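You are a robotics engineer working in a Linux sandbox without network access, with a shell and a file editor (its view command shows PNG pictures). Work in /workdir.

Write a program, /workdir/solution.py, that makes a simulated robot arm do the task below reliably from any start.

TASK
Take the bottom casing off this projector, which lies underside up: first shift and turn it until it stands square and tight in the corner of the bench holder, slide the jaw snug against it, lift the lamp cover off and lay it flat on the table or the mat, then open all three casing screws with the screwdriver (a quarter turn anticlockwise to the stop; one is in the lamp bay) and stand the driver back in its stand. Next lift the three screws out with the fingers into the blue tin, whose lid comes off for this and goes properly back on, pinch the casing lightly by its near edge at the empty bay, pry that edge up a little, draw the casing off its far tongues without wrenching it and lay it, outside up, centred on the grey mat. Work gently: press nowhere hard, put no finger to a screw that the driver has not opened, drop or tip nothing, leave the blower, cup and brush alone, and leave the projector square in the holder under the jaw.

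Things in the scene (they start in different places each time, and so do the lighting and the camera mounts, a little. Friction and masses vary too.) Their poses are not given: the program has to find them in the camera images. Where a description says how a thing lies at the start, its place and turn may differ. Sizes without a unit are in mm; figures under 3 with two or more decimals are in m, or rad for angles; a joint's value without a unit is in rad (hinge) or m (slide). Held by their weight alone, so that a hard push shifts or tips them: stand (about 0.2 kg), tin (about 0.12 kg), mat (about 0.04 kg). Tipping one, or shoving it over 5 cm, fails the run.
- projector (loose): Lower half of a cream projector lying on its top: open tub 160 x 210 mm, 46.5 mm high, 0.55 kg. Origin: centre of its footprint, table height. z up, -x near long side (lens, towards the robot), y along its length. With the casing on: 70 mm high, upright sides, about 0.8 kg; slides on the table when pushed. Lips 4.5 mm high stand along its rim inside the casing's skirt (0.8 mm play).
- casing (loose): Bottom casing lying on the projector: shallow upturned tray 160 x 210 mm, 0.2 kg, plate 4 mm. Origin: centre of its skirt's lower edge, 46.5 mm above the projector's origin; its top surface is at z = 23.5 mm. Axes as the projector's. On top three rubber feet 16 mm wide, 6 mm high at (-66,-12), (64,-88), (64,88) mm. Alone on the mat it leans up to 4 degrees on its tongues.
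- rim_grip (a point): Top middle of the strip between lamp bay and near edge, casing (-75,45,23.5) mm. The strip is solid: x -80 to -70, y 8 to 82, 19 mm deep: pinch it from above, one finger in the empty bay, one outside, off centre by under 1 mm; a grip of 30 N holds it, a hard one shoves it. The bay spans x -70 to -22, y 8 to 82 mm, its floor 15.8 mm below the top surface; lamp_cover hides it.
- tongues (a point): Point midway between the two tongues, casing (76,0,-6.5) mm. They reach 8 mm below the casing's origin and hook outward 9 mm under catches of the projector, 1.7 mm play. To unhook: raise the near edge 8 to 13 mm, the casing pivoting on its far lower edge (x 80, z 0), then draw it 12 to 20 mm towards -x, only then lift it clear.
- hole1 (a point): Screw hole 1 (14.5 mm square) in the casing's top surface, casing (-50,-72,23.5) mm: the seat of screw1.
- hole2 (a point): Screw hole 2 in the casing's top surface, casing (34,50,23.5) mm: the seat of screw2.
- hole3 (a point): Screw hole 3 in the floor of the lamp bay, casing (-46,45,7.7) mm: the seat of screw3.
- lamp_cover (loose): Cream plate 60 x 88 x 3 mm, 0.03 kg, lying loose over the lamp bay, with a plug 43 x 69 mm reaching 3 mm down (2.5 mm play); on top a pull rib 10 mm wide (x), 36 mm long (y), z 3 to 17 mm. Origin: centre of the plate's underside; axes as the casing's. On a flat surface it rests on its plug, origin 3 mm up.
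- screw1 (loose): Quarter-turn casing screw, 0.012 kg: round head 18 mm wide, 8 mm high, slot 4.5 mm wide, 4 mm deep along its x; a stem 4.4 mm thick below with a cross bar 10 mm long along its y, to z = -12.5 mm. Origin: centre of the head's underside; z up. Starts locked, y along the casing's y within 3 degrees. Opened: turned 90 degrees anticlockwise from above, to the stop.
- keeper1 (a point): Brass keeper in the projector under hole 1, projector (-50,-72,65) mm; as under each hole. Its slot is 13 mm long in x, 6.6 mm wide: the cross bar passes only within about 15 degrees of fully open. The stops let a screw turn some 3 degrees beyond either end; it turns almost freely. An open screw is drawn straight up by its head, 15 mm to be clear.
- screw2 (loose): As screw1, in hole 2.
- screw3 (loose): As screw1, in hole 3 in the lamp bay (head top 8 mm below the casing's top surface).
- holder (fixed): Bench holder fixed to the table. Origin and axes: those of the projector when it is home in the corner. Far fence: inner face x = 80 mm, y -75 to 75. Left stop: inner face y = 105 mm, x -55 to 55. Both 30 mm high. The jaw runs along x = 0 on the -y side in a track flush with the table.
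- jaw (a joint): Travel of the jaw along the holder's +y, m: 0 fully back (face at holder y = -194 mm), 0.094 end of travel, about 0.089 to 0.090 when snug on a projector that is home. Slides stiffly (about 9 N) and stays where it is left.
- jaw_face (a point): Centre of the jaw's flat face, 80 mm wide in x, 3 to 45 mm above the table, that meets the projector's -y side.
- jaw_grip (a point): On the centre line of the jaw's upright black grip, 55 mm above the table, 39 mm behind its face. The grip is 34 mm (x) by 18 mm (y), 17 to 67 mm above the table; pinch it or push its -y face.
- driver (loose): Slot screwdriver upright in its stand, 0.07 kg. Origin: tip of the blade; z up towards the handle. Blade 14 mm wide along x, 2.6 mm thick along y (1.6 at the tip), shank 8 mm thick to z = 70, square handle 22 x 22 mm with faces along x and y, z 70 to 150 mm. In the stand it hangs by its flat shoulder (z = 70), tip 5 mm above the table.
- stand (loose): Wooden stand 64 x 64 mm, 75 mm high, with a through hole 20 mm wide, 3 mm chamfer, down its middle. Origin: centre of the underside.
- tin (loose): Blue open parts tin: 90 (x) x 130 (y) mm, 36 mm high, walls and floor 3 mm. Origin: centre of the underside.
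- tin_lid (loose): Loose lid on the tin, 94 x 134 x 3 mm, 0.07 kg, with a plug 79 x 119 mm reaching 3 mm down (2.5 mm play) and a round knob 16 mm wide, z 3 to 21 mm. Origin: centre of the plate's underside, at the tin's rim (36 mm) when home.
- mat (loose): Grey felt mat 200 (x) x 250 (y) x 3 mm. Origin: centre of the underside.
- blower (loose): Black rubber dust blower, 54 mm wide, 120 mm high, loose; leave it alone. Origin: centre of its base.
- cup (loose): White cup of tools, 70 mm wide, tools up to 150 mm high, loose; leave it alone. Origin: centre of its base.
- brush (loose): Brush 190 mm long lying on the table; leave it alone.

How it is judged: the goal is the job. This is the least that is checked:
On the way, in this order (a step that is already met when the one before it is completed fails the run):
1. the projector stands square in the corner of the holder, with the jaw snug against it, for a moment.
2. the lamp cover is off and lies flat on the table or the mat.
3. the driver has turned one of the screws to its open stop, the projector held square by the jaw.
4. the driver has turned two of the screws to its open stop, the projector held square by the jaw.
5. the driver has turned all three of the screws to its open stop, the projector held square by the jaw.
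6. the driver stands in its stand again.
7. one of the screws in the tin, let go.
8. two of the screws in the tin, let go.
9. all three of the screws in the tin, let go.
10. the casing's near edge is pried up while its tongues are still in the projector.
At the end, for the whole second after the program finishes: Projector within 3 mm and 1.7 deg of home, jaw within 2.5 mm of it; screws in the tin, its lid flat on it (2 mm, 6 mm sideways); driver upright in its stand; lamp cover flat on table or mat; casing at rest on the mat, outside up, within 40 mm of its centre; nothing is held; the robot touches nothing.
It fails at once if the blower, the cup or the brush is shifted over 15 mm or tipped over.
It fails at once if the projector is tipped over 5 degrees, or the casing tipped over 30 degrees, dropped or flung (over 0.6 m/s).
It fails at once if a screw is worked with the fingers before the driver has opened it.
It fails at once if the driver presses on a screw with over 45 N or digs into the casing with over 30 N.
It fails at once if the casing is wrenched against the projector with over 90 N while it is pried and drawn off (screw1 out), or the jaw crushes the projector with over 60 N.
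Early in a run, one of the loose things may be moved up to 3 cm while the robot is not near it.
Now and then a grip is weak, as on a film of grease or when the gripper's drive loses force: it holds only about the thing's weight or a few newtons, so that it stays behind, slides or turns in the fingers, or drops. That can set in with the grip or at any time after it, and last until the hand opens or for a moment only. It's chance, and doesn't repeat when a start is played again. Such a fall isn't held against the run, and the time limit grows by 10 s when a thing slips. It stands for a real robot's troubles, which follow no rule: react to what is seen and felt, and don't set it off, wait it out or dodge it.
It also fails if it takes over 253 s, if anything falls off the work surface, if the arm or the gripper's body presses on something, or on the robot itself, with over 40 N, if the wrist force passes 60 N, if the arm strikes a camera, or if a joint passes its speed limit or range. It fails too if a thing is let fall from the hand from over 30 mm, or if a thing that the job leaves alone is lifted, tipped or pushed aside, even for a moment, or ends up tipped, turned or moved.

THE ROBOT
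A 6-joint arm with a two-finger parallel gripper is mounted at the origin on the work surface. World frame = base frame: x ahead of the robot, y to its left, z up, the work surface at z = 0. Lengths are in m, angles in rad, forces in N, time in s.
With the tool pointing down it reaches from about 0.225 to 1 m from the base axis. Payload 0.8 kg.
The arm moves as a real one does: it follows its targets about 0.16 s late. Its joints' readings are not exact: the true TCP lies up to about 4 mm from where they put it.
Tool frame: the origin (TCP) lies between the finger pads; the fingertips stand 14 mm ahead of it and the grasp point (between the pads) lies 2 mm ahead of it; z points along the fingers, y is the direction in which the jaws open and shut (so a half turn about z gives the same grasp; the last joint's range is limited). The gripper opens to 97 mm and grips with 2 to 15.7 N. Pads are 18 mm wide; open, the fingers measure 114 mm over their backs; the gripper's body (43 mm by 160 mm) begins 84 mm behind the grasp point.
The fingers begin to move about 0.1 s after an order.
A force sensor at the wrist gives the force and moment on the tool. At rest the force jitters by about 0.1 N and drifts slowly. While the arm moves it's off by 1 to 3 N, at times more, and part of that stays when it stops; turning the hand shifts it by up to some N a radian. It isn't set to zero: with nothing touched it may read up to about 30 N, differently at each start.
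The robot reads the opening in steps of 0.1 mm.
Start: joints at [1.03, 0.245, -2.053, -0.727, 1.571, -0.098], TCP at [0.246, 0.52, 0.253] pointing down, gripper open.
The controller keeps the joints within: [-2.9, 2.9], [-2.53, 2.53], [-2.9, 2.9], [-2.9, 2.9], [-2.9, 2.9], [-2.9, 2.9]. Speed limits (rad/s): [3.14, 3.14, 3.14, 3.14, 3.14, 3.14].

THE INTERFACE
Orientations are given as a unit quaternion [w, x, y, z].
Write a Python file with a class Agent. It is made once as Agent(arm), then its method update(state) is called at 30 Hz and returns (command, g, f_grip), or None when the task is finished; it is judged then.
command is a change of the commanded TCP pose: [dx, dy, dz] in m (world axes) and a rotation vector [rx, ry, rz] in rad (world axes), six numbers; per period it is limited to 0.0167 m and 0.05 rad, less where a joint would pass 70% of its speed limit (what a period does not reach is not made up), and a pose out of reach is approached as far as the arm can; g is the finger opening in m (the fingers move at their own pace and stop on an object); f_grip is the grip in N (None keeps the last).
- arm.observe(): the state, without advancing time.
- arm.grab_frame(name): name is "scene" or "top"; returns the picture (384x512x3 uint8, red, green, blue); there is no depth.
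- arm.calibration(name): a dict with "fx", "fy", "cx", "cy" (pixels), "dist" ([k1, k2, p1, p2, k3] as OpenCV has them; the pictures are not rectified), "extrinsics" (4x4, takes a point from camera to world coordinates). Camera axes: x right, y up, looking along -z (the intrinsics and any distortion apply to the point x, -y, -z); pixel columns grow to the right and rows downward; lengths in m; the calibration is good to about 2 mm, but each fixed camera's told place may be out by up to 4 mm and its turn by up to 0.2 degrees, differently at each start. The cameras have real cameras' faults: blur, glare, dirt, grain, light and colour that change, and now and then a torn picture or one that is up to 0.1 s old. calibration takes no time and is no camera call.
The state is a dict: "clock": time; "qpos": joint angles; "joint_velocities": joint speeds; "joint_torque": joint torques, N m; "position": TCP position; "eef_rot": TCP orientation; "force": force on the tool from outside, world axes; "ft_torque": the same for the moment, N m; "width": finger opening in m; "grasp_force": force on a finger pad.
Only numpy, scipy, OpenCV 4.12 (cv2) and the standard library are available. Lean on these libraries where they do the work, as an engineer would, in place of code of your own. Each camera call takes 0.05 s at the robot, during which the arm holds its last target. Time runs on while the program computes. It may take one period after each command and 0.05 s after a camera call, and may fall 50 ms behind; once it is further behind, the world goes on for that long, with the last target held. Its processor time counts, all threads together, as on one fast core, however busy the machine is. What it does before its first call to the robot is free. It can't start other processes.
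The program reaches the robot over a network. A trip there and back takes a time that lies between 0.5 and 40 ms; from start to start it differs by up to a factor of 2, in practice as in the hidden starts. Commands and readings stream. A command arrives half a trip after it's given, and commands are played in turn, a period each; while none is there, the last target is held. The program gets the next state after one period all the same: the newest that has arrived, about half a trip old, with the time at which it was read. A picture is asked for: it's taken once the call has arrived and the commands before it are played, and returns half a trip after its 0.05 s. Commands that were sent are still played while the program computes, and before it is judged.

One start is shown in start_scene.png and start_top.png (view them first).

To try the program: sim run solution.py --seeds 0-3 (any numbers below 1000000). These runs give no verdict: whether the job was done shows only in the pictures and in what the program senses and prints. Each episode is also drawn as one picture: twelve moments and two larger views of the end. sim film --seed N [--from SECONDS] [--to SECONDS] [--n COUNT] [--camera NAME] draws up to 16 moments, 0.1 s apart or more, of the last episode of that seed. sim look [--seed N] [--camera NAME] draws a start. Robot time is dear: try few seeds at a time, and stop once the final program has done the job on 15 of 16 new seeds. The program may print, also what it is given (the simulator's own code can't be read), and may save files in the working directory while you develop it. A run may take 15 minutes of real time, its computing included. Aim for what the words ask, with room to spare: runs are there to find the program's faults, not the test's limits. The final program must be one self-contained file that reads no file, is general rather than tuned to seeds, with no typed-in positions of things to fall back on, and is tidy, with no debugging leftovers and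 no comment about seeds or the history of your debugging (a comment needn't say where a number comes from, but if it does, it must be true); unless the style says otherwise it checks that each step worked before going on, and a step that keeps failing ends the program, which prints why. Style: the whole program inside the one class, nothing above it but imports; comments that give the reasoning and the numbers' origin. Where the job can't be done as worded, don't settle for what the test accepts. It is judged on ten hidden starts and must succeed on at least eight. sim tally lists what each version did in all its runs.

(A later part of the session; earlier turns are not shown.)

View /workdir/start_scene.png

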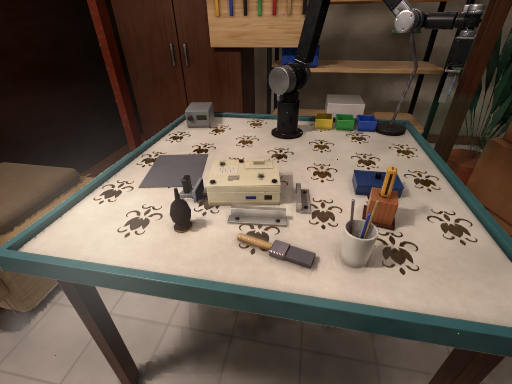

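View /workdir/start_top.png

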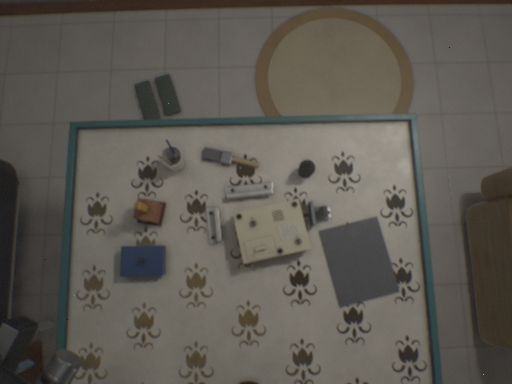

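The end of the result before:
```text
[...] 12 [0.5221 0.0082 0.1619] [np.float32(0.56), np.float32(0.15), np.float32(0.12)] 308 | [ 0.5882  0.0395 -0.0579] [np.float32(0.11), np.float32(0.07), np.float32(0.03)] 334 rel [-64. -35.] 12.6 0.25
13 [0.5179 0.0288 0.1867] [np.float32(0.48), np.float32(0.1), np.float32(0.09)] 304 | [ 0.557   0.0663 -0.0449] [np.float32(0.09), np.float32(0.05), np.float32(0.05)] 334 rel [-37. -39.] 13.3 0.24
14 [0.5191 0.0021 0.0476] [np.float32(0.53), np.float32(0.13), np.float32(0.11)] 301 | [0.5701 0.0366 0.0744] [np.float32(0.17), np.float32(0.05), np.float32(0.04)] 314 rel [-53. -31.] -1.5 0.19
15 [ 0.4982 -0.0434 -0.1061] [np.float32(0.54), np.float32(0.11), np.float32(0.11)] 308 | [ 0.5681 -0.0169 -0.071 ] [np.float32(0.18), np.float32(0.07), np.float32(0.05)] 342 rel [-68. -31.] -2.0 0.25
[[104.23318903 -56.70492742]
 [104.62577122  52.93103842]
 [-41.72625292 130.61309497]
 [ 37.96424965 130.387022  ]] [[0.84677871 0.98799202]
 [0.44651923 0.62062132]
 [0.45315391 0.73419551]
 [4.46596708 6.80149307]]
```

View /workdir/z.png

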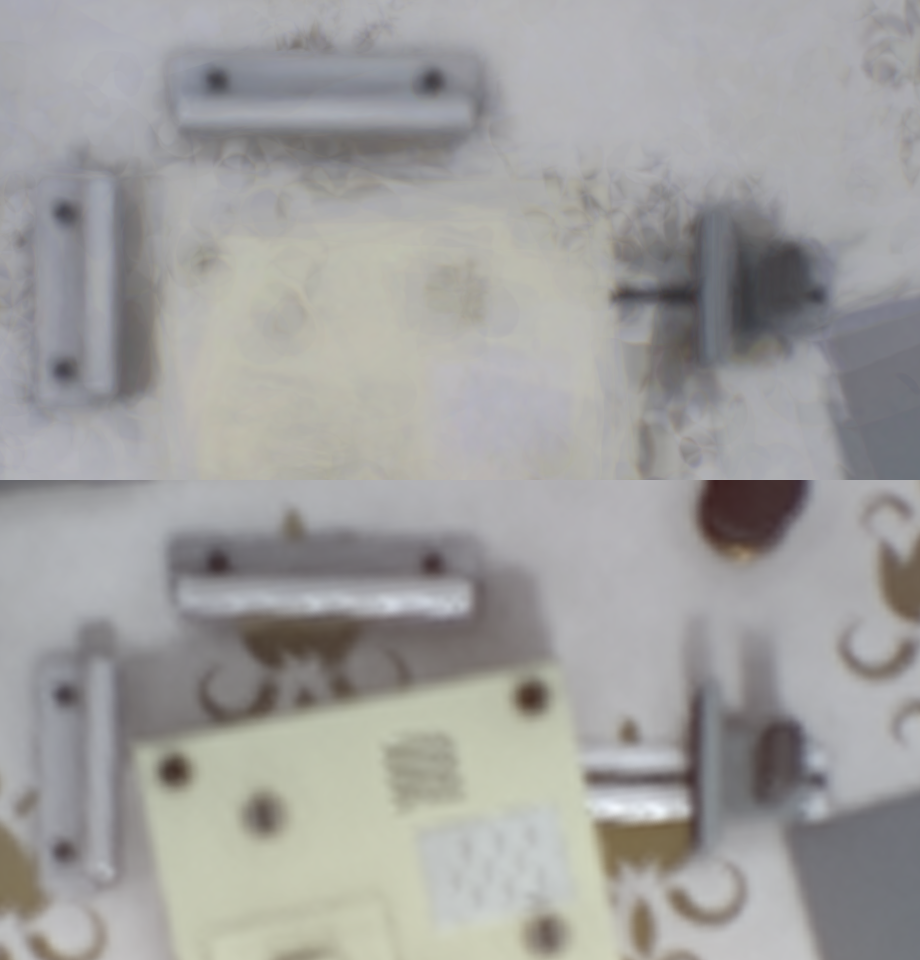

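```bash
cd /workdir; cat > dev/e1.py <<'E'
import sys;sys.path.insert(0,'/workdir/dev')
import numpy as np,pickle
from scipy.spatial.transform import Rotation as Ro
class Agent:
    def __init__(s,arm):
        s.arm=arm;s.log=[];s.gen=None;s.g=.097;s.f=10;s.tag='';s.pics=[]
    def update(s,st):
        s.st=st
        if s.gen is None:
            s.p=st['position'].copy();s.R=Ro.from_quat(st['eef_rot'],scalar_first=True);s.gen=s.run()
        try:p,R=next(s.gen)
        except StopIteration:
            pickle.dump((s.log,s.pics),open('/workdir/dev/e1.pkl','wb'));return None
        c=np.r_[p-s.p,(R*s.R.inv()).as_rotvec()];s.p=p.copy();s.R=R
        s.log.append(dict(st,cmd=p.copy(),Rc=R.as_quat(),tag=s.tag,g=s.g))
        return c,s.g,s.f
    def D(s,y):return Ro.from_euler('xz',[np.pi,y])
    def mv(s,p,y,T):
        p0,R0=s.p.copy(),s.R;r=(s.D(y)*R0.inv()).as_rotvec();n=int(T*30)
        for i in range(1,n+1):
            u=i/n;u=u*u*(3-2*u);yield p0+(np.array(p)-p0)*u,Ro.from_rotvec(r*u)*R0
    def w(s,T):
        for i in range(int(T*30)):yield s.p,s.R
    def touch(s,d,v,F,L):
        f0=s.st['force'].copy();d=np.array(d,float)
        for i in range(int(L/v*30)):
            if -(s.st['force']-f0)@d>F:break
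            yield s.p+d*v/30,s.R
    def pic(s):s.pics.append([s.arm.grab_frame(n) for n in('scene','top')])
    def run(s):
        s.tag='fly'
        yield from s.mv([.45,.3,.3],.5,1.5);yield from s.mv([.9,.07,.3],0,2);yield from s.w(1);s.pic()
        yield from s.mv([.9,.07,.3],np.pi/2,1.5);yield from s.w(.5);s.pic()
        s.g=0
        yield from s.w(2);s.pic()
        yield from s.mv([.5825,-.038,.2],0,2);yield from s.mv([.5825,-.038,.1],0,1);yield from s.w(1)
        s.tag='top';yield from s.touch([0,0,-1],.01,5,.03);yield from s.w(1)
        s.tag='up';yield from s.mv(s.p+[0,0,.005],0,2);yield from s.mv(s.p+[0,0,.03],0,.5)
        s.g=.097;a=.0837;u=np.array([np.cos(a),np.sin(a),0]);v=np.array([-u[1],u[0],0]);H=np.array([.6375,-.0042,0])
        yield from s.mv(H-.175*u-.025*v+[0,0,.12],a,1.5);yield from s.mv(s.p*[1,1,0]+[0,0,.066],a,1);yield from s.w(.5)
        s.tag='push';yield from s.touch(u,.025,12,.1);yield from s.w(1);s.pic()
        s.tag='back';yield from s.mv(s.p-.005*u,a,2);yield from s.w(.5)
        s.tag='re';yield from s.touch(u,.006,6,.1);yield from s.w(1)
        s.tag='back';yield from s.mv(s.p-.01*u,a,.5)
        yield from s.mv(s.p+[0,0,.1],a,1)
E
sim run dev/e1.py --seeds 1; ls pics
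python3 - <<'E'
import pickle,numpy as np,cv2
L,P=pickle.load(open('dev/e1.pkl','rb'))
np.set_printoptions(precision=2,suppress=True,linewidth=200)
f0=L[0]['force']
for i,l in enumerate(L):
    if i%5==0 or l['tag'] in('re',) or (l['tag']=='top' and i%2==0):print('%.2f'%l['clock'],l['tag'],l['position']*1e3,(l['cmd']-l['position'])*1e3,l['force']-f0,(l['ft_torque']-L[0]['ft_torque'])*10,'%.1f %.1f'%(l['width']*1e3,l['grasp_force']))
cv2.imwrite('z.png',cv2.resize(np.vstack([np.hstack([P[0][0],P[1][0]]),np.hstack([P[2][0],P[3][0]])])[:,:,::-1],None,fx=2,fy=2,interpolation=cv2.INTER_CUBIC))
E
```

View /workdir/z.png

```text
seed 1: ran (33.46 s)
  peaks (forces smoothed over 0.04 s; joint_speed as a share of its limit): {'wrist_N': 44.17, 'joint_speed': 0.48}
seed 1 drawn, picture: /workdir/pics/film_17_1.png
1 run
film_17_1.png
0.00 fly [246.12 519.12 251.74] [ 0.3  -0.32  0.07] [0. 0. 0.] [0. 0. 0.] 96.5 0.0
0.16 fly [246.13 519.12 251.74] [  9.9  -10.64   2.34] [-0.26  0.37  0.12] [-0.06  0.13 -0.  ] 96.5 0.0
0.33 fly [254.53 514.24 255.9 ] [ 22.18 -28.     3.08] [-0.09  0.84  0.96] [ 0.39  0.02 -0.14] 96.5 0.0
0.49 fly [273.01 493.14 259.9 ] [ 32.11 -37.43   5.8 ] [-0.66  1.01  1.13] [ 0.03  0.13 -0.08] 96.5 0.0
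0.66 fly [299.89 464.5  266.32] [ 37.99 -44.     7.14] [ 0.22  0.44 -1.04] [ 0.08  0.08 -0.18] 96.5 0.0
0.82 fly [331.7  430.54 273.96] [ 39.95 -46.33   7.5 ] [-0.69  0.08 -0.63] [ 0.1   0.15 -0.14] 96.5 0.0
0.99 fly [365.16 394.53 281.91] [ 37.92 -44.1    6.98] [ 0.18 -0.36  0.61] [ 0.12 -0.01 -0.12] 96.5 0.0
1.16 fly [394.67 358.39 286.41] [ 34.13 -35.6    8.58] [-1.65 -1.07 -1.88] [ 0.04 -0.04 -0.22] 96.5 0.0
1.32 fly [420.29 328.61 291.18] [ 25.17 -23.72   7.74] [0.47 0.04 0.81] [ 0.07 -0.05 -0.29] 96.5 0.0
1.49 fly [439.24 308.61 296.1 ] [11.13 -8.8   3.9 ] [-0.29  0.12  0.45] [-0.02 -0.04 -0.3 ] 96.5 0.0
1.66 fly [448.62 300.82 300.2 ] [13.98 -7.26 -0.2 ] [-0.71  0.87 -0.64] [ 0.2   0.18 -0.37] 96.5 0.0
1.82 fly [459.39 295.3  304.4 ] [ 30.44 -15.65  -4.4 ] [-0.61  0.95  1.51] [ 0.41  0.49 -0.24] 96.5 0.0
1.99 fly [483.97 283.31 302.99] [ 44.96 -23.65  -2.99] [-1.13  0.5  -0.05] [ 0.45  0.33 -0.36] 96.5 0.0
2.16 fly [520.66 264.8  301.79] [ 56.13 -29.6   -1.79] [ 0.59  1.47 -1.12] [ 0.35  0.45 -0.28] 96.5 0.0
2.33 fly [566.37 241.55 301.88] [ 63.9  -33.69  -1.88] [0.04 0.39 0.85] [ 0.34  0.31 -0.29] 96.5 0.0
2.49 fly [618.42 214.97 301.93] [ 67.83 -35.72  -1.93] [ 0.2   1.24 -0.17] [ 0.32  0.26 -0.27] 96.5 0.0
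2.66 fly [673.74 186.58 301.93] [ 67.86 -35.62  -1.93] [-0.1   0.36  2.44] [ 0.41  0.21 -0.25] 96.5 0.0
2.83 fly [729.19 158.   301.85] [ 64.01 -33.42  -1.85] [-0.94 -0.43  1.12] [ 0.41  0.14 -0.34] 96.5 0.0
2.99 fly [781.62 130.87 301.71] [ 56.31 -29.15  -1.71] [-1.98 -0.28 -0.49] [ 0.39  0.12 -0.26] 96.5 0.0
3.16 fly [827.89 106.83 301.45] [ 44.78 -22.85  -1.45] [ 0.68 -1.01  0.07] [ 0.4  0.1 -0.2] 96.5 0.0
3.33 fly [864.85  87.51 301.07] [ 29.41 -14.58  -1.07] [-0.92  0.68 -0.9 ] [ 0.48  0.02 -0.18] 96.5 0.0
3.49 fly [889.42  74.56 300.54] [10.58 -4.56 -0.54] [-0.4  -0.54 -1.3 ] [ 0.38 -0.04 -0.29] 96.5 0.0
3.66 fly [898.94  69.67 300.13] [ 1.06  0.33 -0.13] [-0.75 -0.07 -0.7 ] [ 0.49  0.04 -0.2 ] 96.5 0.0
3.83 fly [899.98  69.63 301.13] [ 0.02  0.37 -1.13] [-0.82  0.49 -0.69] [ 0.5   0.36 -0.08] 96.5 0.0
3.99 fly [900.12  69.64 301.51] [-0.12  0.36 -1.51] [-1.07  0.46 -0.25] [ 0.58  0.34 -0.2 ] 96.5 0.0
4.16 fly [900.23  69.65 301.5 ] [-0.23  0.35 -1.5 ] [-0.87  0.54 -0.06] [ 0.6   0.19 -0.09] 96.5 0.0
4.33 fly [900.31  69.64 300.45] [-0.31  0.36 -0.45] [-0.97  0.36 -0.26] [ 0.5   0.23 -0.16] 96.5 0.0
4.49 fly [900.31  69.64 300.42] [-0.31  0.36 -0.42] [-1.08  0.5  -0.34] [ 0.56  0.21 -0.18] 96.5 0.0
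4.78 fly [900.31  69.64 300.41] [-0.31  0.36 -0.41] [-0.96  0.23 -0.45] [ 0.6   0.23 -0.22] 96.5 0.0
4.95 fly [900.31  69.58 300.41] [-0.31  0.42 -0.41] [-1.21 -0.69 -0.31] [ 0.43  0.15 -0.32] 96.5 0.0
5.12 fly [900.31  69.58 300.42] [-0.31  0.42 -0.42] [-0.62 -0.02  0.2 ] [ 0.38  0.11 -0.25] 96.5 0.0
5.28 fly [900.31  69.58 300.41] [-0.31  0.42 -0.41] [-0.99 -0.69 -0.76] [ 0.25  0.22 -0.27] 96.5 0.0
5.45 fly [900.25  69.57 300.38] [-0.25  0.43 -0.38] [ 0.16 -0.02 -0.42] [ 0.18  0.21 -0.3 ] 96.5 0.0
5.62 fly [900.12  69.58 300.28] [-0.12  0.42 -0.28] [-0.53  1.03 -0.18] [ 0.08  0.04 -0.15] 96.5 0.0
5.78 fly [900.07  69.57 300.35] [-0.07  0.43 -0.35] [ 0.37  0.58 -0.86] [-0.17  0.04 -0.05] 96.5 0.0
5.95 fly [900.28  69.58 300.88] [-0.28  0.42 -0.88] [-0.83  0.52 -0.64] [-0.18 -0.08  0.27] 96.5 0.0
6.12 fly [900.26  69.58 300.96] [-0.26  0.42 -0.96] [ 0.33  0.99 -0.17] [-0.17 -0.27  0.34] 96.5 0.0
6.28 fly [900.26  69.58 301.  ] [-0.26  0.42 -1.  ] [-0.    0.59 -0.28] [-0.15 -0.3   0.49] 96.5 0.0
6.45 fly [900.26  69.78 301.  ] [-0.26  0.22 -1.  ] [ 0.09  0.56 -0.16] [-0.12 -0.33  0.39] 96.5 0.0
6.62 fly [900.26  69.92 301.  ] [-0.26  0.08 -1.  ] [ 0.23  0.61 -0.13] [-0.23 -0.27  0.34] 96.5 0.0
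6.92 fly [900.28  70.01 300.97] [-0.28 -0.01 -0.97] [0.08 0.81 0.17] [-0.22 -0.35  0.44] 93.4 0.0
7.08 fly [900.32  70.03 299.97] [-0.32 -0.03  0.03] [0.59 0.4  0.3 ] [-0.11 -0.35  0.34] 70.8 0.0
7.25 fly [900.32  70.03 299.96] [-0.32 -0.03  0.04] [0.42 0.36 0.14] [-0.21 -0.27  0.29] 46.2 0.0
7.42 fly [900.32  70.04 299.96] [-0.32 -0.04  0.04] [0.36 0.28 0.05] [-0.16 -0.39  0.37] 21.5 0.0
7.58 fly [900.32  70.04 299.95] [-0.32 -0.04  0.05] [0.41 0.25 0.18] [-0.24 -0.32  0.34] 1.6 0.0
7.75 fly [900.32  70.04 299.95] [-0.32 -0.04  0.05] [0.48 0.18 0.24] [-0.2  -0.27  0.31] 0.5 0.0
7.92 fly [900.32  70.04 299.96] [-0.32 -0.04  0.04] [0.37 0.33 0.12] [-0.25 -0.27  0.32] 0.5 0.0
8.08 fly [900.32  70.04 299.95] [-0.32 -0.04  0.05] [0.56 0.27 0.27] [-0.19 -0.28  0.32] 0.5 0.0
8.25 fly [900.32  70.04 299.95] [-0.32 -0.04  0.05] [0.49 0.25 0.13] [-0.13 -0.4   0.34] 0.5 0.0
8.42 fly [900.32  70.04 299.95] [-0.32 -0.04  0.05] [0.5  0.31 0.27] [-0.17 -0.32  0.3 ] 0.5 0.0
8.58 fly [900.32  70.04 299.96] [-0.32 -0.04  0.04] [0.44 0.38 0.18] [-0.18 -0.3   0.34] 0.5 0.0
8.75 fly [900.32  70.04 299.95] [-0.58 -0.13 -0.03] [0.55 0.33 0.26] [-0.1  -0.26  0.37] 0.5 0.0
9.04 fly [900.32  70.04 299.95] [-9.21 -3.06 -2.75] [0.41 0.34 0.17] [-0.1  -0.27  0.37] 0.5 0.0
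9.21 fly [895.1   69.95 293.79] [-23.2   -9.51  -2.64] [0.96 0.51 1.03] [-0.14 -0.55  0.37] 0.5 0.0
9.38 fly [877.96  68.05 288.34] [-33.65 -16.99  -5.88] [-0.4  -0.64 -0.2 ] [-0.16 -0.43  0.22] 0.5 0.0
9.54 fly [852.73  59.71 280.97] [-42.18 -20.14  -9.14] [0.37 1.05 0.57] [-0.05 -0.35  0.18] 0.5 0.0
9.71 fly [820.75  48.48 271.22] [-47.94 -21.75 -11.28] [0.75 0.72 1.41] [ 0.01 -0.09  0.  ] 0.5 0.0
9.88 fly [784.21  35.67 260.04] [-50.89 -22.37 -12.54] [ 0.79 -0.45  1.44] [-0.   -0.06 -0.06] 0.5 0.0
10.04 fly [745.3   22.08 248.09] [-51.04 -22.07 -12.89] [ 2.   -0.26  0.9 ] [ 0.02  0.02 -0.18] 0.5 0.0
10.21 fly [706.25   8.49 236.06] [-48.39 -20.86 -12.33] [ 0.28 -1.    2.14] [ 0.1   0.25 -0.44] 0.5 0.0
10.38 fly [669.26  -4.34 224.64] [-42.97 -18.76 -10.85] [ 0.42 -0.52  0.39] [ 0.23  0.22 -0.33] 0.5 0.0
10.54 fly [636.55 -15.63 214.54] [-34.76 -15.81  -8.47] [-0.96 -1.14 -1.52] [ 0.32  0.4  -0.3 ] 0.5 0.0
10.71 fly [610.32 -24.63 206.43] [-23.78 -11.99  -5.16] [-0.91 -0.84  1.52] [ 0.36  0.31 -0.32] 0.5 0.0
10.88 fly [592.79 -30.61 201.02] [-10.29  -7.39  -1.34] [-1.29  0.02  0.35] [ 0.42  0.37 -0.24] 0.5 0.0
11.04 fly [585.38 -34.17 199.28] [-2.88 -3.83 -9.68] [-1.26 -0.17  0.57] [ 0.47  0.27 -0.17] 0.5 0.0
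11.21 fly [584.54 -36.42 196.86] [ -2.04  -1.58 -27.34] [-0.86 -0.08  1.22] [ 0.55  0.22 -0.29] 0.5 0.0
11.38 fly [583.75 -37.29 177.86] [ -1.25  -0.71 -32.85] [-0.24  0.61  0.8 ] [ 0.56  0.22 -0.13] 0.5 0.0
11.54 fly [583.48 -37.47 153.52] [ -0.98  -0.53 -31.92] [-1.94 -0.59  0.53] [ 0.48  0.25 -0.12] 0.5 0.0
11.71 fly [583.32 -37.48 129.69] [ -0.82  -0.52 -24.83] [-0.81 -1.04 -0.47] [ 0.6   0.19 -0.17] 0.5 0.0
11.88 fly [582.99 -37.45 110.83] [ -0.49  -0.55 -10.83] [-1.46  0.22  0.54] [ 0.62  0.25 -0.22] 0.5 0.0
12.04 fly [582.64 -37.53 102.15] [-0.14 -0.47 -2.15] [-0.19 -0.08 -0.12] [ 0.48  0.17 -0.22] 0.5 0.0
12.21 fly [583.01 -37.61 101.5 ] [-0.51 -0.39 -1.5 ] [-0.7   0.13  0.28] [ 0.55  0.16 -0.23] 0.5 0.0
12.38 fly [583.03 -37.62 101.31] [-0.53 -0.38 -1.31] [-0.72 -0.21  0.1 ] [ 0.46  0.15 -0.25] 0.5 0.0
12.54 fly [582.96 -37.61 101.05] [-0.46 -0.39 -1.05] [-0.84  0.01  0.42] [ 0.48  0.1  -0.21] 0.5 0.0
12.71 fly [582.93 -37.61 100.93] [-0.43 -0.39 -0.93] [-0.75  0.04  0.79] [ 0.49  0.1  -0.24] 0.5 0.0
12.88 top [582.93 -37.6  100.89] [-0.43 -0.4  -1.22] [-0.79  0.27  0.49] [ 0.46  0.13 -0.27] 0.5 0.0
12.91 top [582.93 -37.61 100.89] [-0.43 -0.39 -1.55] [-0.83  0.15  0.42] [ 0.53  0.11 -0.15] 0.5 0.0
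12.97 top [582.92 -37.6  100.86] [-0.42 -0.4  -2.19] [-0.64  0.03  0.58] [ 0.5   0.07 -0.23] 0.5 0.0
13.04 top [582.67 -37.56 100.51] [-0.17 -0.44 -2.51] [-1.    0.1   0.92] [ 0.52  0.12 -0.23] 0.5 0.0
13.11 top [582.42 -37.52  99.87] [ 0.08 -0.48 -2.54] [-0.87  0.58  0.54] [ 0.55  0.16 -0.22] 0.5 0.0
13.18 top [582.43 -37.52  99.25] [ 0.07 -0.48 -2.59] [-0.9   0.35  0.47] [ 0.56  0.12 -0.28] 0.5 0.0
13.21 top [582.46 -37.53  98.94] [ 0.04 -0.47 -2.61] [-0.85  0.12  0.83] [ 0.52  0.12 -0.21] 0.5 0.0
13.24 top [582.51 -37.54  98.63] [-0.01 -0.46 -2.63] [-0.52  0.21  0.36] [ 0.47  0.08 -0.22] 0.5 0.0
13.31 top [582.58 -37.55  97.99] [-0.08 -0.45 -2.66] [-0.34  0.52  0.24] [ 0.55  0.11 -0.15] 0.5 0.0
13.38 top [582.63 -37.56  97.35] [-0.13 -0.44 -2.69] [-0.54  0.48  0.38] [ 0.41  0.15 -0.12] 0.5 0.0
13.44 top [582.67 -37.57  96.72] [-0.17 -0.43 -2.72] [-0.97 -0.1   0.17] [ 0.5   0.08 -0.12] 0.5 0.0
13.51 top [582.68 -37.56  96.06] [-0.18 -0.44 -2.73] [-0.66  0.38  0.62] [ 0.51  0.04 -0.18] 0.5 0.0
13.54 top [582.69 -37.56  95.74] [-0.19 -0.44 -2.74] [-0.65  0.3   0.37] [ 0.51  0.13 -0.16] 0.5 0.0
13.57 top [582.7  -37.57  95.41] [-0.2  -0.43 -2.75] [-0.72  0.08  0.3 ] [ 0.56  0.15 -0.2 ] 0.5 0.0
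13.64 top [582.72 -37.57  94.76] [-0.22 -0.43 -2.76] [-0.5   0.15 -0.17] [ 0.56  0.21 -0.22] 0.5 0.0
13.71 top [582.73 -37.56  94.1 ] [-0.23 -0.44 -2.77] [-0.73  0.26 -0.14] [ 0.57  0.1  -0.19] 0.5 0.0
13.78 top [582.73 -37.57  93.44] [-0.23 -0.43 -2.77] [-0.34  0.27 -0.19] [ 0.5   0.28 -0.13] 0.5 0.0
13.84 top [582.74 -37.57  92.78] [-0.24 -0.43 -2.78] [-0.44  0.3  -0.62] [ 0.56  0.13 -0.1 ] 0.5 0.0
13.88 top [582.74 -37.57  92.45] [-0.24 -0.43 -2.78] [-0.32  0.24 -0.11] [ 0.56  0.13 -0.13] 0.5 0.0
13.91 top [582.74 -37.57  92.12] [-0.24 -0.43 -2.78] [-0.62  0.22 -0.29] [ 0.57  0.28 -0.12] 0.5 0.0
13.97 top [582.74 -37.57  91.45] [-0.24 -0.43 -2.78] [-0.58  0.38  0.04] [ 0.57  0.22 -0.12] 0.5 0.0
14.04 top [582.74 -37.58  90.79] [-0.24 -0.42 -2.79] [-0.6   0.06  0.28] [ 0.56  0.15 -0.13] 0.5 0.0
14.11 top [582.74 -37.58  90.12] [-0.24 -0.42 -2.79] [-0.62  0.1   0.22] [ 0.52  0.2  -0.16] 0.5 0.0
14.18 top [582.75 -37.57  89.46] [-0.25 -0.43 -2.79] [-0.38  0.38  0.6 ] [ 0.45  0.15 -0.21] 0.5 0.0
14.21 top [582.74 -37.58  89.13] [-0.24 -0.42 -2.79] [-0.59  0.24  0.44] [ 0.52  0.16 -0.13] 0.5 0.0
14.24 top [582.75 -37.58  88.79] [-0.25 -0.42 -2.79] [-0.57  0.38  0.5 ] [ 0.53  0.13 -0.18] 0.5 0.0
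14.31 top [582.74 -37.57  88.13] [-0.24 -0.43 -2.79] [-0.76  0.19  0.13] [ 0.52  0.18 -0.18] 0.5 0.0
14.38 top [582.74 -37.57  87.46] [-0.24 -0.43 -2.79] [-1.13  0.2   0.29] [ 0.57  0.25 -0.22] 0.5 0.0
14.44 top [582.74 -37.58  86.79] [-0.24 -0.42 -2.79] [-1.14  0.38 -0.52] [ 0.55  0.25 -0.16] 0.5 0.0
14.51 top [582.74 -37.57  86.12] [-0.24 -0.43 -2.79] [-0.96  0.58 -0.4 ] [ 0.59  0.21 -0.09] 0.5 0.0
14.54 top [582.74 -37.58  85.79] [-0.24 -0.42 -2.79] [-0.81  0.52 -0.03] [ 0.5  0.2 -0.2] 0.5 0.0
14.57 top [582.75 -37.57  85.46] [-0.25 -0.43 -2.79] [-0.93  0.66 -0.11] [ 0.63  0.16 -0.13] 0.5 0.0
14.64 top [582.75 -37.58  84.79] [-0.25 -0.42 -2.79] [-0.75  0.56  0.29] [ 0.61  0.19 -0.15] 0.5 0.0
14.71 top [582.75 -37.57  84.12] [-0.25 -0.43 -2.79] [-0.62  0.44  0.1 ] [ 0.53  0.18 -0.15] 0.5 0.0
14.78 top [582.8  -37.58  83.67] [-0.3  -0.42 -2.67] [-6.49  1.05  9.72] [ 2.01 11.79 -0.15] 0.5 5.0
14.84 top [582.79 -37.58  83.65] [-0.29 -0.42 -2.65] [-7.81  1.3  12.08] [ 2.44 13.99 -0.12] 0.5 5.9
14.88 top [582.79 -37.58  83.63] [-0.29 -0.42 -2.63] [-9.14  1.44 14.08] [ 2.75 16.64 -0.06] 0.5 7.0
14.91 top [582.8  -37.58  83.63] [-0.3  -0.42 -2.63] [-9.94  1.57 15.12] [ 2.93 17.84 -0.16] 0.5 7.5
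14.97 top [582.79 -37.58  83.62] [-0.29 -0.42 -2.62] [-10.22   1.59  15.62] [ 3.09 18.46 -0.17] 0.5 7.7
15.04 top [582.79 -37.58  83.62] [-0.29 -0.42 -2.62] [-10.31   1.61  15.76] [ 3.04 18.71 -0.16] 0.5 7.8
15.11 top [582.79 -37.58  83.62] [-0.29 -0.42 -2.62] [-10.45   1.51  15.68] [ 3.03 18.95 -0.19] 0.5 7.9
15.18 top [582.79 -37.58  83.62] [-0.29 -0.42 -2.62] [-10.5    1.61  15.88] [ 3.11 18.93 -0.14] 0.5 7.9
15.21 top [582.79 -37.58  83.62] [-0.29 -0.42 -2.62] [-10.6    1.5   15.81] [ 3.07 18.94 -0.16] 0.5 7.9
15.24 top [582.79 -37.58  83.62] [-0.29 -0.42 -2.62] [-10.42   1.71  15.81] [ 3.11 18.94 -0.12] 0.5 7.9
15.31 top [582.79 -37.58  83.62] [-0.29 -0.42 -2.62] [-10.46   1.63  15.81] [ 3.15 18.91 -0.18] 0.5 7.9
15.38 top [582.79 -37.58  83.62] [-0.29 -0.42 -2.62] [-10.54   1.5   15.79] [ 3.2  18.97 -0.15] 0.5 7.9
15.44 top [582.79 -37.58  83.62] [-0.29 -0.42 -2.62] [-10.43   1.55  16.  ] [ 3.18 18.95 -0.23] 0.5 7.9
15.51 top [582.79 -37.58  83.61] [-0.29 -0.42 -2.61] [-10.56   1.71  15.88] [ 3.14 19.01 -0.16] 0.5 7.9
15.54 top [582.79 -37.58  83.62] [-0.29 -0.42 -2.62] [-10.47   1.55  15.8 ] [ 3.14 18.9  -0.23] 0.5 7.9
15.57 top [582.79 -37.58  83.62] [-0.29 -0.42 -2.62] [-10.49   1.56  15.85] [ 3.13 18.96 -0.14] 0.5 7.9
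15.64 top [582.79 -37.58  83.62] [-0.29 -0.42 -2.62] [-10.57   1.59  15.82] [ 3.13 18.98 -0.14] 0.5 7.9
15.71 top [582.79 -37.58  83.62] [-0.29 -0.42 -2.62] [-10.69   1.66  15.75] [ 3.03 18.96 -0.19] 0.5 7.9
15.88 up [582.79 -37.58  83.62] [-0.29 -0.42 -2.55] [-10.46   1.55  15.75] [ 3.23 19.   -0.13] 0.5 7.9
16.04 up [582.79 -37.58  83.62] [-0.29 -0.42 -2.31] [-10.61   1.61  15.66] [ 3.15 19.04 -0.19] 0.5 7.9
16.21 up [582.79 -37.58  83.62] [-0.29 -0.42 -1.93] [-10.57   1.45  15.72] [ 3.16 18.87 -0.16] 0.5 7.9
16.38 up [582.79 -37.58  83.62] [-0.29 -0.42 -1.43] [-10.55   1.53  16.03] [ 3.12 18.97 -0.15] 0.5 7.9
16.54 up [582.79 -37.58  83.62] [-0.29 -0.42 -0.86] [-10.66   1.52  15.92] [ 3.09 19.05 -0.18] 0.5 7.9
16.71 up [582.79 -37.58  83.62] [-0.29 -0.42 -0.24] [-10.52   1.62  15.64] [ 3.03 18.96 -0.17] 0.5 7.9
16.88 up [582.78 -37.58  83.61] [-0.28 -0.42  0.39] [-9.41  1.3  16.42] [ 2.82 16.57 -0.22] 0.5 8.2
17.04 up [582.77 -37.57  83.6 ] [-0.27 -0.43  0.99] [-8.1   0.98 17.08] [ 2.47 13.88 -0.21] 0.5 8.5
17.21 up [582.76 -37.58  83.6 ] [-0.26 -0.42  1.52] [-6.8   1.18 17.9 ] [ 2.1  11.35 -0.18] 0.5 8.9
17.38 up [582.75 -37.58  83.59] [-0.25 -0.42  1.97] [-5.6   0.84 18.31] [ 1.7   9.12 -0.19] 0.5 9.2
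17.54 up [582.71 -37.57  83.65] [-0.21 -0.43  2.21] [-0.83  0.3  12.57] [ 0.47  0.01 -0.26] 0.5 6.2
17.71 up [582.69 -37.57  83.66] [-0.19 -0.43  2.33] [ 1.54 -0.03  9.97] [-0.16 -4.43 -0.12] 0.5 5.0
17.88 up [582.67 -37.57  83.68] [-0.17 -0.43  7.58] [ 3.35 -0.39  8.14] [-0.64 -7.93 -0.29] 0.5 4.0
18.04 up [579.73 -37.09  84.69] [ 2.77 -0.91 20.75] [-0.52  0.74 -0.85] [ 0.48  0.05 -0.2 ] 0.5 0.0
18.21 up [578.67 -36.91  98.23] [ 3.83 -1.09 17.39] [-0.55  0.47 -0.09] [ 0.57  0.29 -0.21] 0.5 0.0
18.38 up [581.5  -37.37 113.02] [-1.62 -0.76  3.07] [-0.29 -0.16  0.65] [ 0.47  0.11 -0.23] 0.5 0.0
18.54 up [582.07 -38.03 117.4 ] [-11.77  -0.57  -0.98] [-1.27  0.06  0.36] [ 0.59  0.18 -0.24] 16.5 0.0
18.71 up [575.09 -38.74 118.35] [-19.59  -0.58  -1.43] [-0.3  -1.22  0.01] [ 0.46  0.1  -0.25] 41.0 0.0
18.88 up [559.6  -39.02 117.87] [-22.18  -1.18  -0.34] [-0.77 -0.07  1.  ] [ 0.51  0.21 -0.19] 65.5 0.0
19.04 up [541.75 -39.75 118.33] [-23.75  -1.41  -0.13] [-1.23 -0.33 -0.14] [ 0.52  0.18 -0.2 ] 90.2 0.0
19.21 up [522.46 -40.64 118.93] [-23.32  -1.44  -0.08] [-0.99 -0.58  0.12] [ 0.57  0.14 -0.23] 96.4 0.0
19.38 up [503.47 -41.56 119.54] [-20.67  -1.32  -0.14] [-0.63 -0.74  0.07] [ 0.46  0.26 -0.25] 96.5 0.0
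19.54 up [486.63 -42.38 120.1 ] [-15.73  -1.09  -0.29] [-0.87 -1.02 -0.4 ] [ 0.55  0.29 -0.19] 96.5 0.0
19.71 up [473.83 -42.99 120.52] [-8.46 -0.74 -0.53] [-1.34 -0.87  0.3 ] [ 0.42  0.33 -0.17] 96.5 0.0
19.88 up [467.   -43.32 120.74] [-1.8  -0.42 -3.37] [-0.42 -0.13 -0.28] [ 0.44  0.42 -0.28] 96.5 0.0
20.04 up [466.52 -43.58 121.17] [ -1.31  -0.16 -12.84] [-1.18  0.2   0.35] [ 0.44  0.28 -0.2 ] 96.5 0.0
20.21 up [466.71 -43.63 114.29] [ -1.51  -0.12 -18.59] [-1.06  0.93  0.65] [ 0.45  0.25 -0.21] 96.5 0.0
20.38 up [465.86 -43.44 100.18] [ -0.65  -0.3  -17.72] [-0.25 -0.2   0.2 ] [ 0.42  0.16 -0.19] 96.5 0.0
20.54 up [465.47 -43.36  86.12] [ -0.26  -0.38 -14.5 ] [-0.05  0.41  0.93] [ 0.44  0.13 -0.25] 96.5 0.0
20.71 up [465.28 -43.32  74.52] [-0.08 -0.42 -8.34] [-0.46  0.05  0.46] [ 0.49  0.21 -0.34] 96.5 0.0
20.88 up [465.17 -43.3   67.91] [ 0.03 -0.45 -1.91] [-1.22 -0.7  -0.67] [ 0.5   0.28 -0.33] 96.5 0.0
21.04 up [465.45 -43.36  66.97] [-0.25 -0.39 -0.97] [-0.77  0.06  0.12] [ 0.45  0.21 -0.16] 96.5 0.0
21.21 up [465.58 -43.38  67.06] [-0.38 -0.36 -1.06] [-0.48 -0.09  0.03] [ 0.45  0.23 -0.23] 96.5 0.0
21.38 push [465.59 -43.39  67.07] [ 2.93 -0.08 -1.07] [-0.5  -0.15 -0.11] [ 0.49  0.13 -0.25] 96.5 0.0
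21.54 push [464.88 -43.23  65.89] [7.8  0.11 0.11] [-0.93  0.34 -0.13] [ 0.56  0.4  -0.24] 96.5 0.0
21.71 push [469.41 -44.22  65.89] [7.42 1.45 0.11] [-1.08  0.14  0.79] [ 0.46  0.12 -0.23] 96.5 0.0
21.88 push [475.16 -44.34  66.48] [ 5.82  1.93 -0.48] [-0.63 -0.37  0.36] [ 0.52  0.17 -0.18] 96.5 0.0
22.04 push [479.9  -43.01  66.65] [ 5.23  0.94 -0.65] [-0.37 -0.1  -0.11] [ 0.51  0.22 -0.23] 96.5 0.0
22.21 push [484.31 -42.02  66.72] [ 4.97  0.29 -0.72] [-0.42  0.05 -0.07] [ 0.49  0.27 -0.29] 96.5 0.0
22.38 push [488.58 -41.37  66.74] [ 4.86 -0.   -0.74] [-0.79 -0.29  0.21] [ 0.43  0.18 -0.28] 96.5 0.0
22.54 push [492.77 -40.98  66.76] [ 4.82 -0.04 -0.76] [-0.65  0.24  0.2 ] [ 0.44  0.16 -0.26] 96.5 0.0
22.71 push [496.05 -40.53  66.49] [ 5.69 -0.15 -0.49] [-6.63 -0.7   6.53] [ 2.91 10.54  3.1 ] 96.5 3.0
22.88 push [499.27 -39.39  66.38] [ 6.62 -0.94 -0.38] [-7.01  1.71  7.39] [ 6.74 11.67  3.57] 96.5 3.2
23.04 push [503.39 -38.7   66.28] [ 6.66 -1.29 -0.28] [-7.18  2.27  6.4 ] [ 7.58 11.15  3.38] 96.5 3.0
23.21 push [507.4  -38.55  66.2 ] [ 6.79 -1.08 -0.2 ] [-6.21  1.    5.62] [ 2.67 10.94  0.28] 96.5 3.1
23.38 push [511.58 -38.58  66.17] [ 6.77 -0.71 -0.17] [-7.23 -0.25  5.46] [ 0.82 10.99 -0.67] 96.5 3.1
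23.54 push [515.77 -38.4   66.16] [ 6.74 -0.53 -0.16] [-6.81  0.26  4.84] [ 0.11 10.77 -0.87] 96.5 3.1
23.71 push [519.91 -38.19  66.14] [ 6.74 -0.4  -0.14] [-6.43 -0.41  4.65] [-0.03 10.62 -1.02] 96.5 3.0
23.88 push [524.08 -37.89  66.14] [ 6.72 -0.35 -0.14] [-6.58 -0.17  4.73] [-0.1 10.5 -1.1] 96.5 3.0
24.04 push [528.24 -37.57  66.13] [ 6.72 -0.32 -0.13] [-6.42  0.05  4.37] [-0.23 10.46 -1.19] 96.5 3.0
24.21 push [532.4  -37.24  66.13] [ 6.71 -0.3  -0.13] [-6.75 -0.51  4.98] [-0.28 10.43 -1.08] 96.5 3.0
24.38 push [536.56 -36.9   66.12] [ 6.7  -0.29 -0.12] [-6.54 -0.3   4.44] [-0.31 10.3  -1.05] 96.5 2.9
24.54 push [540.72 -36.56  66.11] [ 6.7  -0.29 -0.11] [-6.09 -0.67  3.89] [-0.25 10.46 -1.12] 96.5 2.9
24.71 push [544.88 -36.21  66.11] [ 6.68 -0.28 -0.11] [-6.5   0.36  4.32] [-0.23 10.33 -1.08] 96.5 2.9
24.88 push [549.04 -35.87  66.1 ] [ 6.68 -0.28 -0.1 ] [-6.53 -0.7   4.6 ] [-0.2  10.17 -1.17] 96.5 2.9
25.04 push [552.01 -35.71  65.91] [ 6.2  -0.23  0.09] [-18.22  -0.38  18.39] [ 0.57 30.92 -0.48] 96.5 8.8
25.21 push [552.18 -35.77  65.77] [ 6.03 -0.17  0.23] [-25.75  -0.74  26.36] [-0.88 44.2   0.41] 96.5 12.6
25.38 push [552.19 -35.77  65.76] [ 6.02 -0.17  0.24] [-27.39  -0.63  28.24] [-0.53 46.8   0.53] 96.5 13.4
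25.54 push [552.19 -35.77  65.75] [ 6.02 -0.17  0.25] [-27.45  -0.69  28.63] [-0.39 47.12  0.56] 96.5 13.5
25.71 push [552.2  -35.77  65.76] [ 6.01 -0.17  0.24] [-27.33  -0.49  28.71] [-0.51 47.13  0.58] 96.5 13.5
25.88 push [552.19 -35.77  65.75] [ 6.02 -0.17  0.25] [-27.4   -0.42  28.78] [-0.46 47.17  0.55] 96.5 13.5
26.18 back [552.2  -35.77  65.75] [ 6.   -0.17  0.25] [-27.45  -0.55  28.7 ] [-0.42 47.16  0.54] 96.5 13.5
26.34 back [552.19 -35.77  65.74] [ 5.83 -0.18  0.26] [-27.39  -0.47  28.84] [-0.56 47.13  0.55] 96.5 13.5
26.51 back [552.19 -35.77  65.75] [ 5.5  -0.22  0.25] [-27.59  -0.49  28.76] [-0.47 47.18  0.56] 96.5 13.5
26.68 back [552.2  -35.77  65.75] [ 5.04 -0.25  0.25] [-27.44  -0.61  28.83] [-0.46 47.15  0.64] 96.5 13.5
26.84 back [552.2  -35.77  65.75] [ 4.49 -0.29  0.25] [-27.57  -0.55  28.71] [-0.51 47.25  0.6 ] 96.5 13.5
27.01 back [552.2  -35.77  65.75] [ 3.89 -0.34  0.25] [-27.53  -0.51  28.78] [-0.44 47.22  0.62] 96.5 13.5
27.18 back [552.2  -35.78  65.75] [ 3.27 -0.39  0.25] [-27.42  -0.61  28.77] [-0.55 47.1   0.55] 96.5 13.5
27.34 back [552.2  -35.77  65.75] [ 2.67 -0.45  0.25] [-27.37  -0.48  28.8 ] [-0.41 47.22  0.57] 96.5 13.5
27.51 back [552.2  -35.77  65.76] [ 2.1  -0.5   0.24] [-28.25  -0.55  28.2 ] [-0.16 48.95  0.59] 96.5 14.0
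27.68 back [552.25 -35.84  65.78] [ 1.58 -0.47  0.22] [-27.58  -1.5   25.79] [-0.45 47.71  1.89] 96.5 13.6
27.84 back [552.22 -35.83  65.8 ] [ 1.25 -0.51  0.2 ] [-24.53  -1.87  22.59] [-1.16 42.15  1.83] 96.5 12.0
28.01 back [552.2  -35.82  65.82] [ 1.06 -0.53  0.18] [-22.74  -2.13  20.56] [-1.46 39.08  1.89] 96.5 11.2
28.18 back [552.2  -35.82  65.83] [ 1.03 -0.53  0.17] [-21.6   -2.49  19.31] [-1.58 37.38  1.79] 96.5 10.7
28.34 back [552.2  -35.82  65.84] [ 1.03 -0.54  0.16] [-21.32  -2.43  18.89] [-1.69 36.94  1.86] 96.5 10.6
28.51 back [552.19 -35.82  65.83] [ 1.04 -0.54  0.17] [-21.37  -2.52  18.93] [-1.65 36.82  1.87] 96.5 10.5
28.64 re [552.19 -35.82  65.84] [ 1.23 -0.52  0.16] [-21.22  -2.57  18.84] [-1.62 36.88  1.84] 96.5 10.5
28.68 re [552.2  -35.82  65.84] [ 1.43 -0.5   0.16] [-21.34  -2.43  18.88] [-1.79 36.91  1.75] 96.5 10.5
28.71 re [552.19 -35.82  65.84] [ 1.63 -0.49  0.16] [-21.36  -2.4   18.74] [-1.69 36.91  1.95] 96.5 10.5
28.74 re [552.19 -35.82  65.84] [ 1.83 -0.47  0.16] [-21.42  -2.33  18.94] [-1.65 36.87  1.74] 96.5 10.5
28.77 re [552.19 -35.82  65.84] [ 2.03 -0.45  0.16] [-21.46  -2.63  18.76] [-1.7  36.83  1.83] 96.5 10.5
28.81 re [552.19 -35.82  65.83] [ 2.23 -0.44  0.17] [-21.33  -2.63  18.9 ] [-1.67 36.89  1.9 ] 96.5 10.5
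28.84 re [552.2  -35.82  65.84] [ 2.42 -0.42  0.16] [-21.38  -2.49  18.95] [-1.66 36.88  1.83] 96.5 10.5
28.88 re [552.2  -35.82  65.84] [ 2.63 -0.4   0.16] [-21.43  -2.46  18.78] [-1.62 36.87  1.83] 96.5 10.5
28.91 re [552.2  -35.82  65.84] [ 2.82 -0.39  0.16] [-21.4   -2.55  18.9 ] [-1.61 36.94  1.84] 96.5 10.5
28.94 re [552.19 -35.82  65.84] [ 3.03 -0.37  0.16] [-21.23  -2.53  18.94] [-1.66 36.93  1.84] 96.5 10.5
28.98 re [552.19 -35.82  65.84] [ 3.22 -0.36  0.16] [-21.34  -2.46  19.  ] [-1.66 36.9   1.87] 96.5 10.5
29.01 re [552.19 -35.82  65.84] [ 3.43 -0.34  0.16] [-21.37  -2.34  18.97] [-1.66 36.93  1.82] 96.5 10.5
29.04 re [552.19 -35.82  65.84] [ 3.63 -0.32  0.16] [-21.38  -2.49  18.93] [-1.66 36.96  1.75] 96.5 10.5
29.07 re [552.19 -35.82  65.83] [ 3.83 -0.3   0.17] [-21.45  -2.5   19.  ] [-1.67 36.92  1.85] 96.5 10.5
29.11 re [552.2  -35.82  65.84] [ 4.02 -0.29  0.16] [-21.37  -2.41  18.89] [-1.58 36.95  1.81] 96.5 10.5
29.14 re [552.19 -35.82  65.83] [ 4.22 -0.27  0.17] [-21.4   -2.47  18.84] [-1.67 36.83  1.75] 96.5 10.5
29.18 re [552.19 -35.82  65.84] [ 4.42 -0.25  0.16] [-21.54  -2.46  19.01] [-1.69 36.95  1.89] 96.5 10.5
29.21 re [552.19 -35.82  65.84] [ 4.62 -0.24  0.16] [-21.25  -2.43  18.91] [-1.67 36.91  1.83] 96.5 10.5
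29.24 re [552.19 -35.81  65.83] [ 4.82 -0.23  0.17] [-21.28  -2.24  18.76] [-1.67 36.82  1.78] 96.5 10.5
29.27 re [552.19 -35.82  65.83] [ 5.02 -0.2   0.17] [-21.38  -2.33  18.96] [-1.6  36.82  1.79] 96.5 10.5
29.31 re [552.18 -35.82  65.83] [ 5.23 -0.19  0.17] [-20.77  -2.61  19.42] [-1.93 35.66  1.8 ] 96.5 10.2
29.34 re [552.19 -35.82  65.83] [ 5.43 -0.17  0.17] [-20.61  -2.6   19.31] [-1.99 35.21  1.78] 96.5 10.1
29.38 re [552.18 -35.81  65.82] [ 5.63 -0.16  0.18] [-20.24  -2.37  19.68] [-2.02 34.56  1.79] 96.5 9.9
29.41 re [552.18 -35.82  65.83] [ 5.83 -0.14  0.17] [-20.15  -2.43  19.82] [-2.14 34.27  1.78] 96.5 9.8
29.44 re [552.2  -35.82  65.81] [ 6.01 -0.12  0.19] [-21.99  -2.21  21.35] [-1.75 37.74  1.77] 96.5 10.8
29.48 re [552.21 -35.82  65.8 ] [ 6.2 -0.1  0.2] [-23.22  -1.97  22.72] [-1.48 39.58  1.87] 96.5 11.4
29.51 re [552.22 -35.82  65.79] [ 6.39 -0.08  0.21] [-23.83  -1.81  23.83] [-1.41 40.99  1.83] 96.5 11.8
29.54 re [552.23 -35.83  65.78] [ 6.58 -0.06  0.22] [-24.68  -1.77  24.92] [-1.24 42.54  1.94] 96.5 12.2
29.57 re [552.23 -35.83  65.78] [ 6.77 -0.04  0.22] [-25.52  -1.53  26.1 ] [-1.1  44.17  1.8 ] 96.5 12.6
29.61 re [552.24 -35.83  65.77] [ 6.96 -0.02  0.23] [-26.42  -1.44  27.16] [-0.9  45.73  1.84] 96.5 13.1
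29.64 re [552.25 -35.84  65.76] [ 6.95 -0.02  0.24] [-27.47  -1.22  28.03] [-0.68 47.38  1.86] 96.5 13.5
29.68 re [552.26 -35.84  65.76] [ 6.94 -0.02  0.24] [-28.29  -1.13  29.04] [-0.5  48.83  1.83] 96.5 14.0
29.71 re [552.27 -35.84  65.74] [ 6.94 -0.02  0.26] [-29.11  -0.94  30.32] [-0.38 50.54  1.82] 96.5 14.4
29.74 re [552.28 -35.84  65.74] [ 6.93 -0.02  0.26] [-30.07  -0.81  31.06] [-0.27 51.67  1.86] 96.5 14.8
29.77 re [552.28 -35.84  65.73] [ 6.93 -0.01  0.27] [-30.79  -0.71  31.7 ] [-0.12 52.55  1.84] 96.5 15.0
29.81 re [552.28 -35.84  65.73] [ 6.92 -0.01  0.27] [-30.94  -0.72  32.09] [-0.12 53.05  1.81] 96.5 15.2
29.84 re [552.29 -35.84  65.73] [ 6.92 -0.01  0.27] [-31.09  -0.85  32.37] [-0.11 53.44  1.86] 96.5 15.3
29.88 re [552.28 -35.84  65.71] [ 6.92 -0.02  0.29] [-30.12  -1.9   30.48] [ 0.17 51.9   1.88] 96.5 14.8
29.91 re [552.28 -35.84  65.69] [ 6.93 -0.01  0.31] [-30.23  -1.89  30.88] [ 0.53 52.32  1.9 ] 96.5 14.9
29.94 re [552.28 -35.84  65.69] [ 6.92 -0.01  0.31] [-30.6   -1.73  31.2 ] [ 0.8  52.72  1.94] 96.5 15.0
29.98 re [552.28 -35.84  65.68] [ 6.92 -0.02  0.32] [-30.64  -1.73  31.18] [ 0.75 52.73  1.87] 96.5 15.0
30.01 re [552.28 -35.84  65.68] [ 6.92 -0.02  0.32] [-30.56  -1.63  31.34] [ 0.94 52.72  1.94] 96.5 15.0
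30.04 re [552.28 -35.84  65.68] [ 6.92 -0.02  0.32] [-30.44  -1.74  31.21] [ 0.78 52.76  1.9 ] 96.5 15.0
30.07 re [552.28 -35.84  65.69] [ 6.92 -0.02  0.31] [-30.46  -1.74  31.33] [ 0.8  52.62  1.89] 96.5 15.0
30.11 re [552.28 -35.84  65.68] [ 6.93 -0.02  0.32] [-30.67  -1.82  31.32] [ 0.85 52.7   1.87] 96.5 15.0
30.14 re [552.29 -35.84  65.69] [ 6.92 -0.02  0.31] [-30.67  -1.78  31.18] [ 0.84 52.67  1.9 ] 96.5 15.0
30.18 re [552.28 -35.84  65.68] [ 6.93 -0.02  0.32] [-30.56  -1.62  31.18] [ 0.78 52.69  1.95] 96.5 15.0
30.21 re [552.28 -35.84  65.68] [ 6.93 -0.02  0.32] [-30.55  -1.7   31.1 ] [ 0.83 52.7   1.96] 96.5 15.0
30.24 re [552.28 -35.84  65.69] [ 6.92 -0.02  0.31] [-30.58  -1.56  31.09] [ 0.82 52.59  1.88] 96.5 15.0
30.27 re [552.29 -35.84  65.69] [ 6.92 -0.02  0.31] [-30.58  -1.82  31.25] [ 0.78 52.66  1.95] 96.5 15.0
30.31 re [552.28 -35.84  65.68] [ 6.92 -0.02  0.32] [-30.69  -1.79  31.29] [ 0.83 52.73  1.88] 96.5 15.0
30.34 re [552.28 -35.84  65.68] [ 6.92 -0.02  0.32] [-30.61  -1.56  31.15] [ 0.82 52.57  1.9 ] 96.5 15.0
30.38 re [552.28 -35.84  65.69] [ 6.92 -0.02  0.31] [-30.45  -1.69  31.31] [ 0.77 52.75  1.97] 96.5 15.0
30.41 re [552.28 -35.84  65.69] [ 6.92 -0.02  0.31] [-30.6   -1.71  31.29] [ 0.74 52.67  1.95] 96.5 15.0
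30.44 re [552.28 -35.84  65.69] [ 6.92 -0.02  0.31] [-30.49  -1.74  31.27] [ 0.81 52.68  1.87] 96.5 15.0
30.48 re [552.28 -35.84  65.69] [ 6.92 -0.02  0.31] [-30.45  -1.61  31.33] [ 0.85 52.62  1.92] 96.5 15.0
30.51 re [552.28 -35.84  65.69] [ 6.92 -0.02  0.31] [-30.44  -1.82  31.14] [ 0.8  52.62  1.89] 96.5 15.0
30.54 re [552.29 -35.84  65.69] [ 6.92 -0.02  0.31] [-30.47  -1.76  31.26] [ 0.83 52.64  1.96] 96.5 15.0
30.57 re [552.29 -35.84  65.69] [ 6.92 -0.01  0.31] [-30.44  -1.76  31.15] [ 0.8  52.63  1.93] 96.5 15.0
30.61 re [552.28 -35.84  65.68] [ 6.92 -0.02  0.32] [-30.62  -1.53  31.33] [ 0.78 52.59  1.89] 96.5 15.0
30.68 back [552.28 -35.84  65.69] [ 6.44 -0.06  0.31] [-30.46  -1.72  31.1 ] [ 0.86 52.69  1.97] 96.5 15.0
30.84 back [552.29 -35.84  65.69] [ 2.43 -0.39  0.31] [-30.44  -1.62  31.09] [ 0.82 52.73  1.95] 96.5 15.0
31.01 back [552.27 -35.84  65.71] [-2.   -0.77  0.29] [-28.52  -2.26  27.56] [ 0.49 49.22  1.98] 96.5 14.0
31.18 back [552.07 -35.78  65.87] [-2.83 -0.91  1.4 ] [-8.49 -3.95  3.7 ] [-4.43 13.92  1.34] 96.5 4.0
31.34 back [551.88 -35.59  65.9 ] [-2.64 -1.11 13.9 ] [-3.11 -2.08 -0.27] [-2.32  4.3  -0.96] 96.5 1.2
31.51 back [551.3  -34.82  75.3 ] [-2.06 -1.87 25.9 ] [-1.08  0.55 -0.05] [ 0.53  0.11 -0.25] 96.5 0.0
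31.68 back [549.47 -34.52  96.03] [-0.22 -2.17 29.91] [-0.34 -0.31 -1.55] [ 0.47  0.16 -0.21] 96.5 0.0
31.84 back [545.98 -33.94 118.12] [ 3.26 -2.76 30.34] [-0.65 -0.27  0.35] [ 0.37  0.2  -0.19] 96.5 0.0
32.01 back [546.34 -33.99 141.29] [ 2.9  -2.7  21.91] [-1.53 -0.57 -0.25] [ 0.44  0.15 -0.2 ] 96.5 0.0
```

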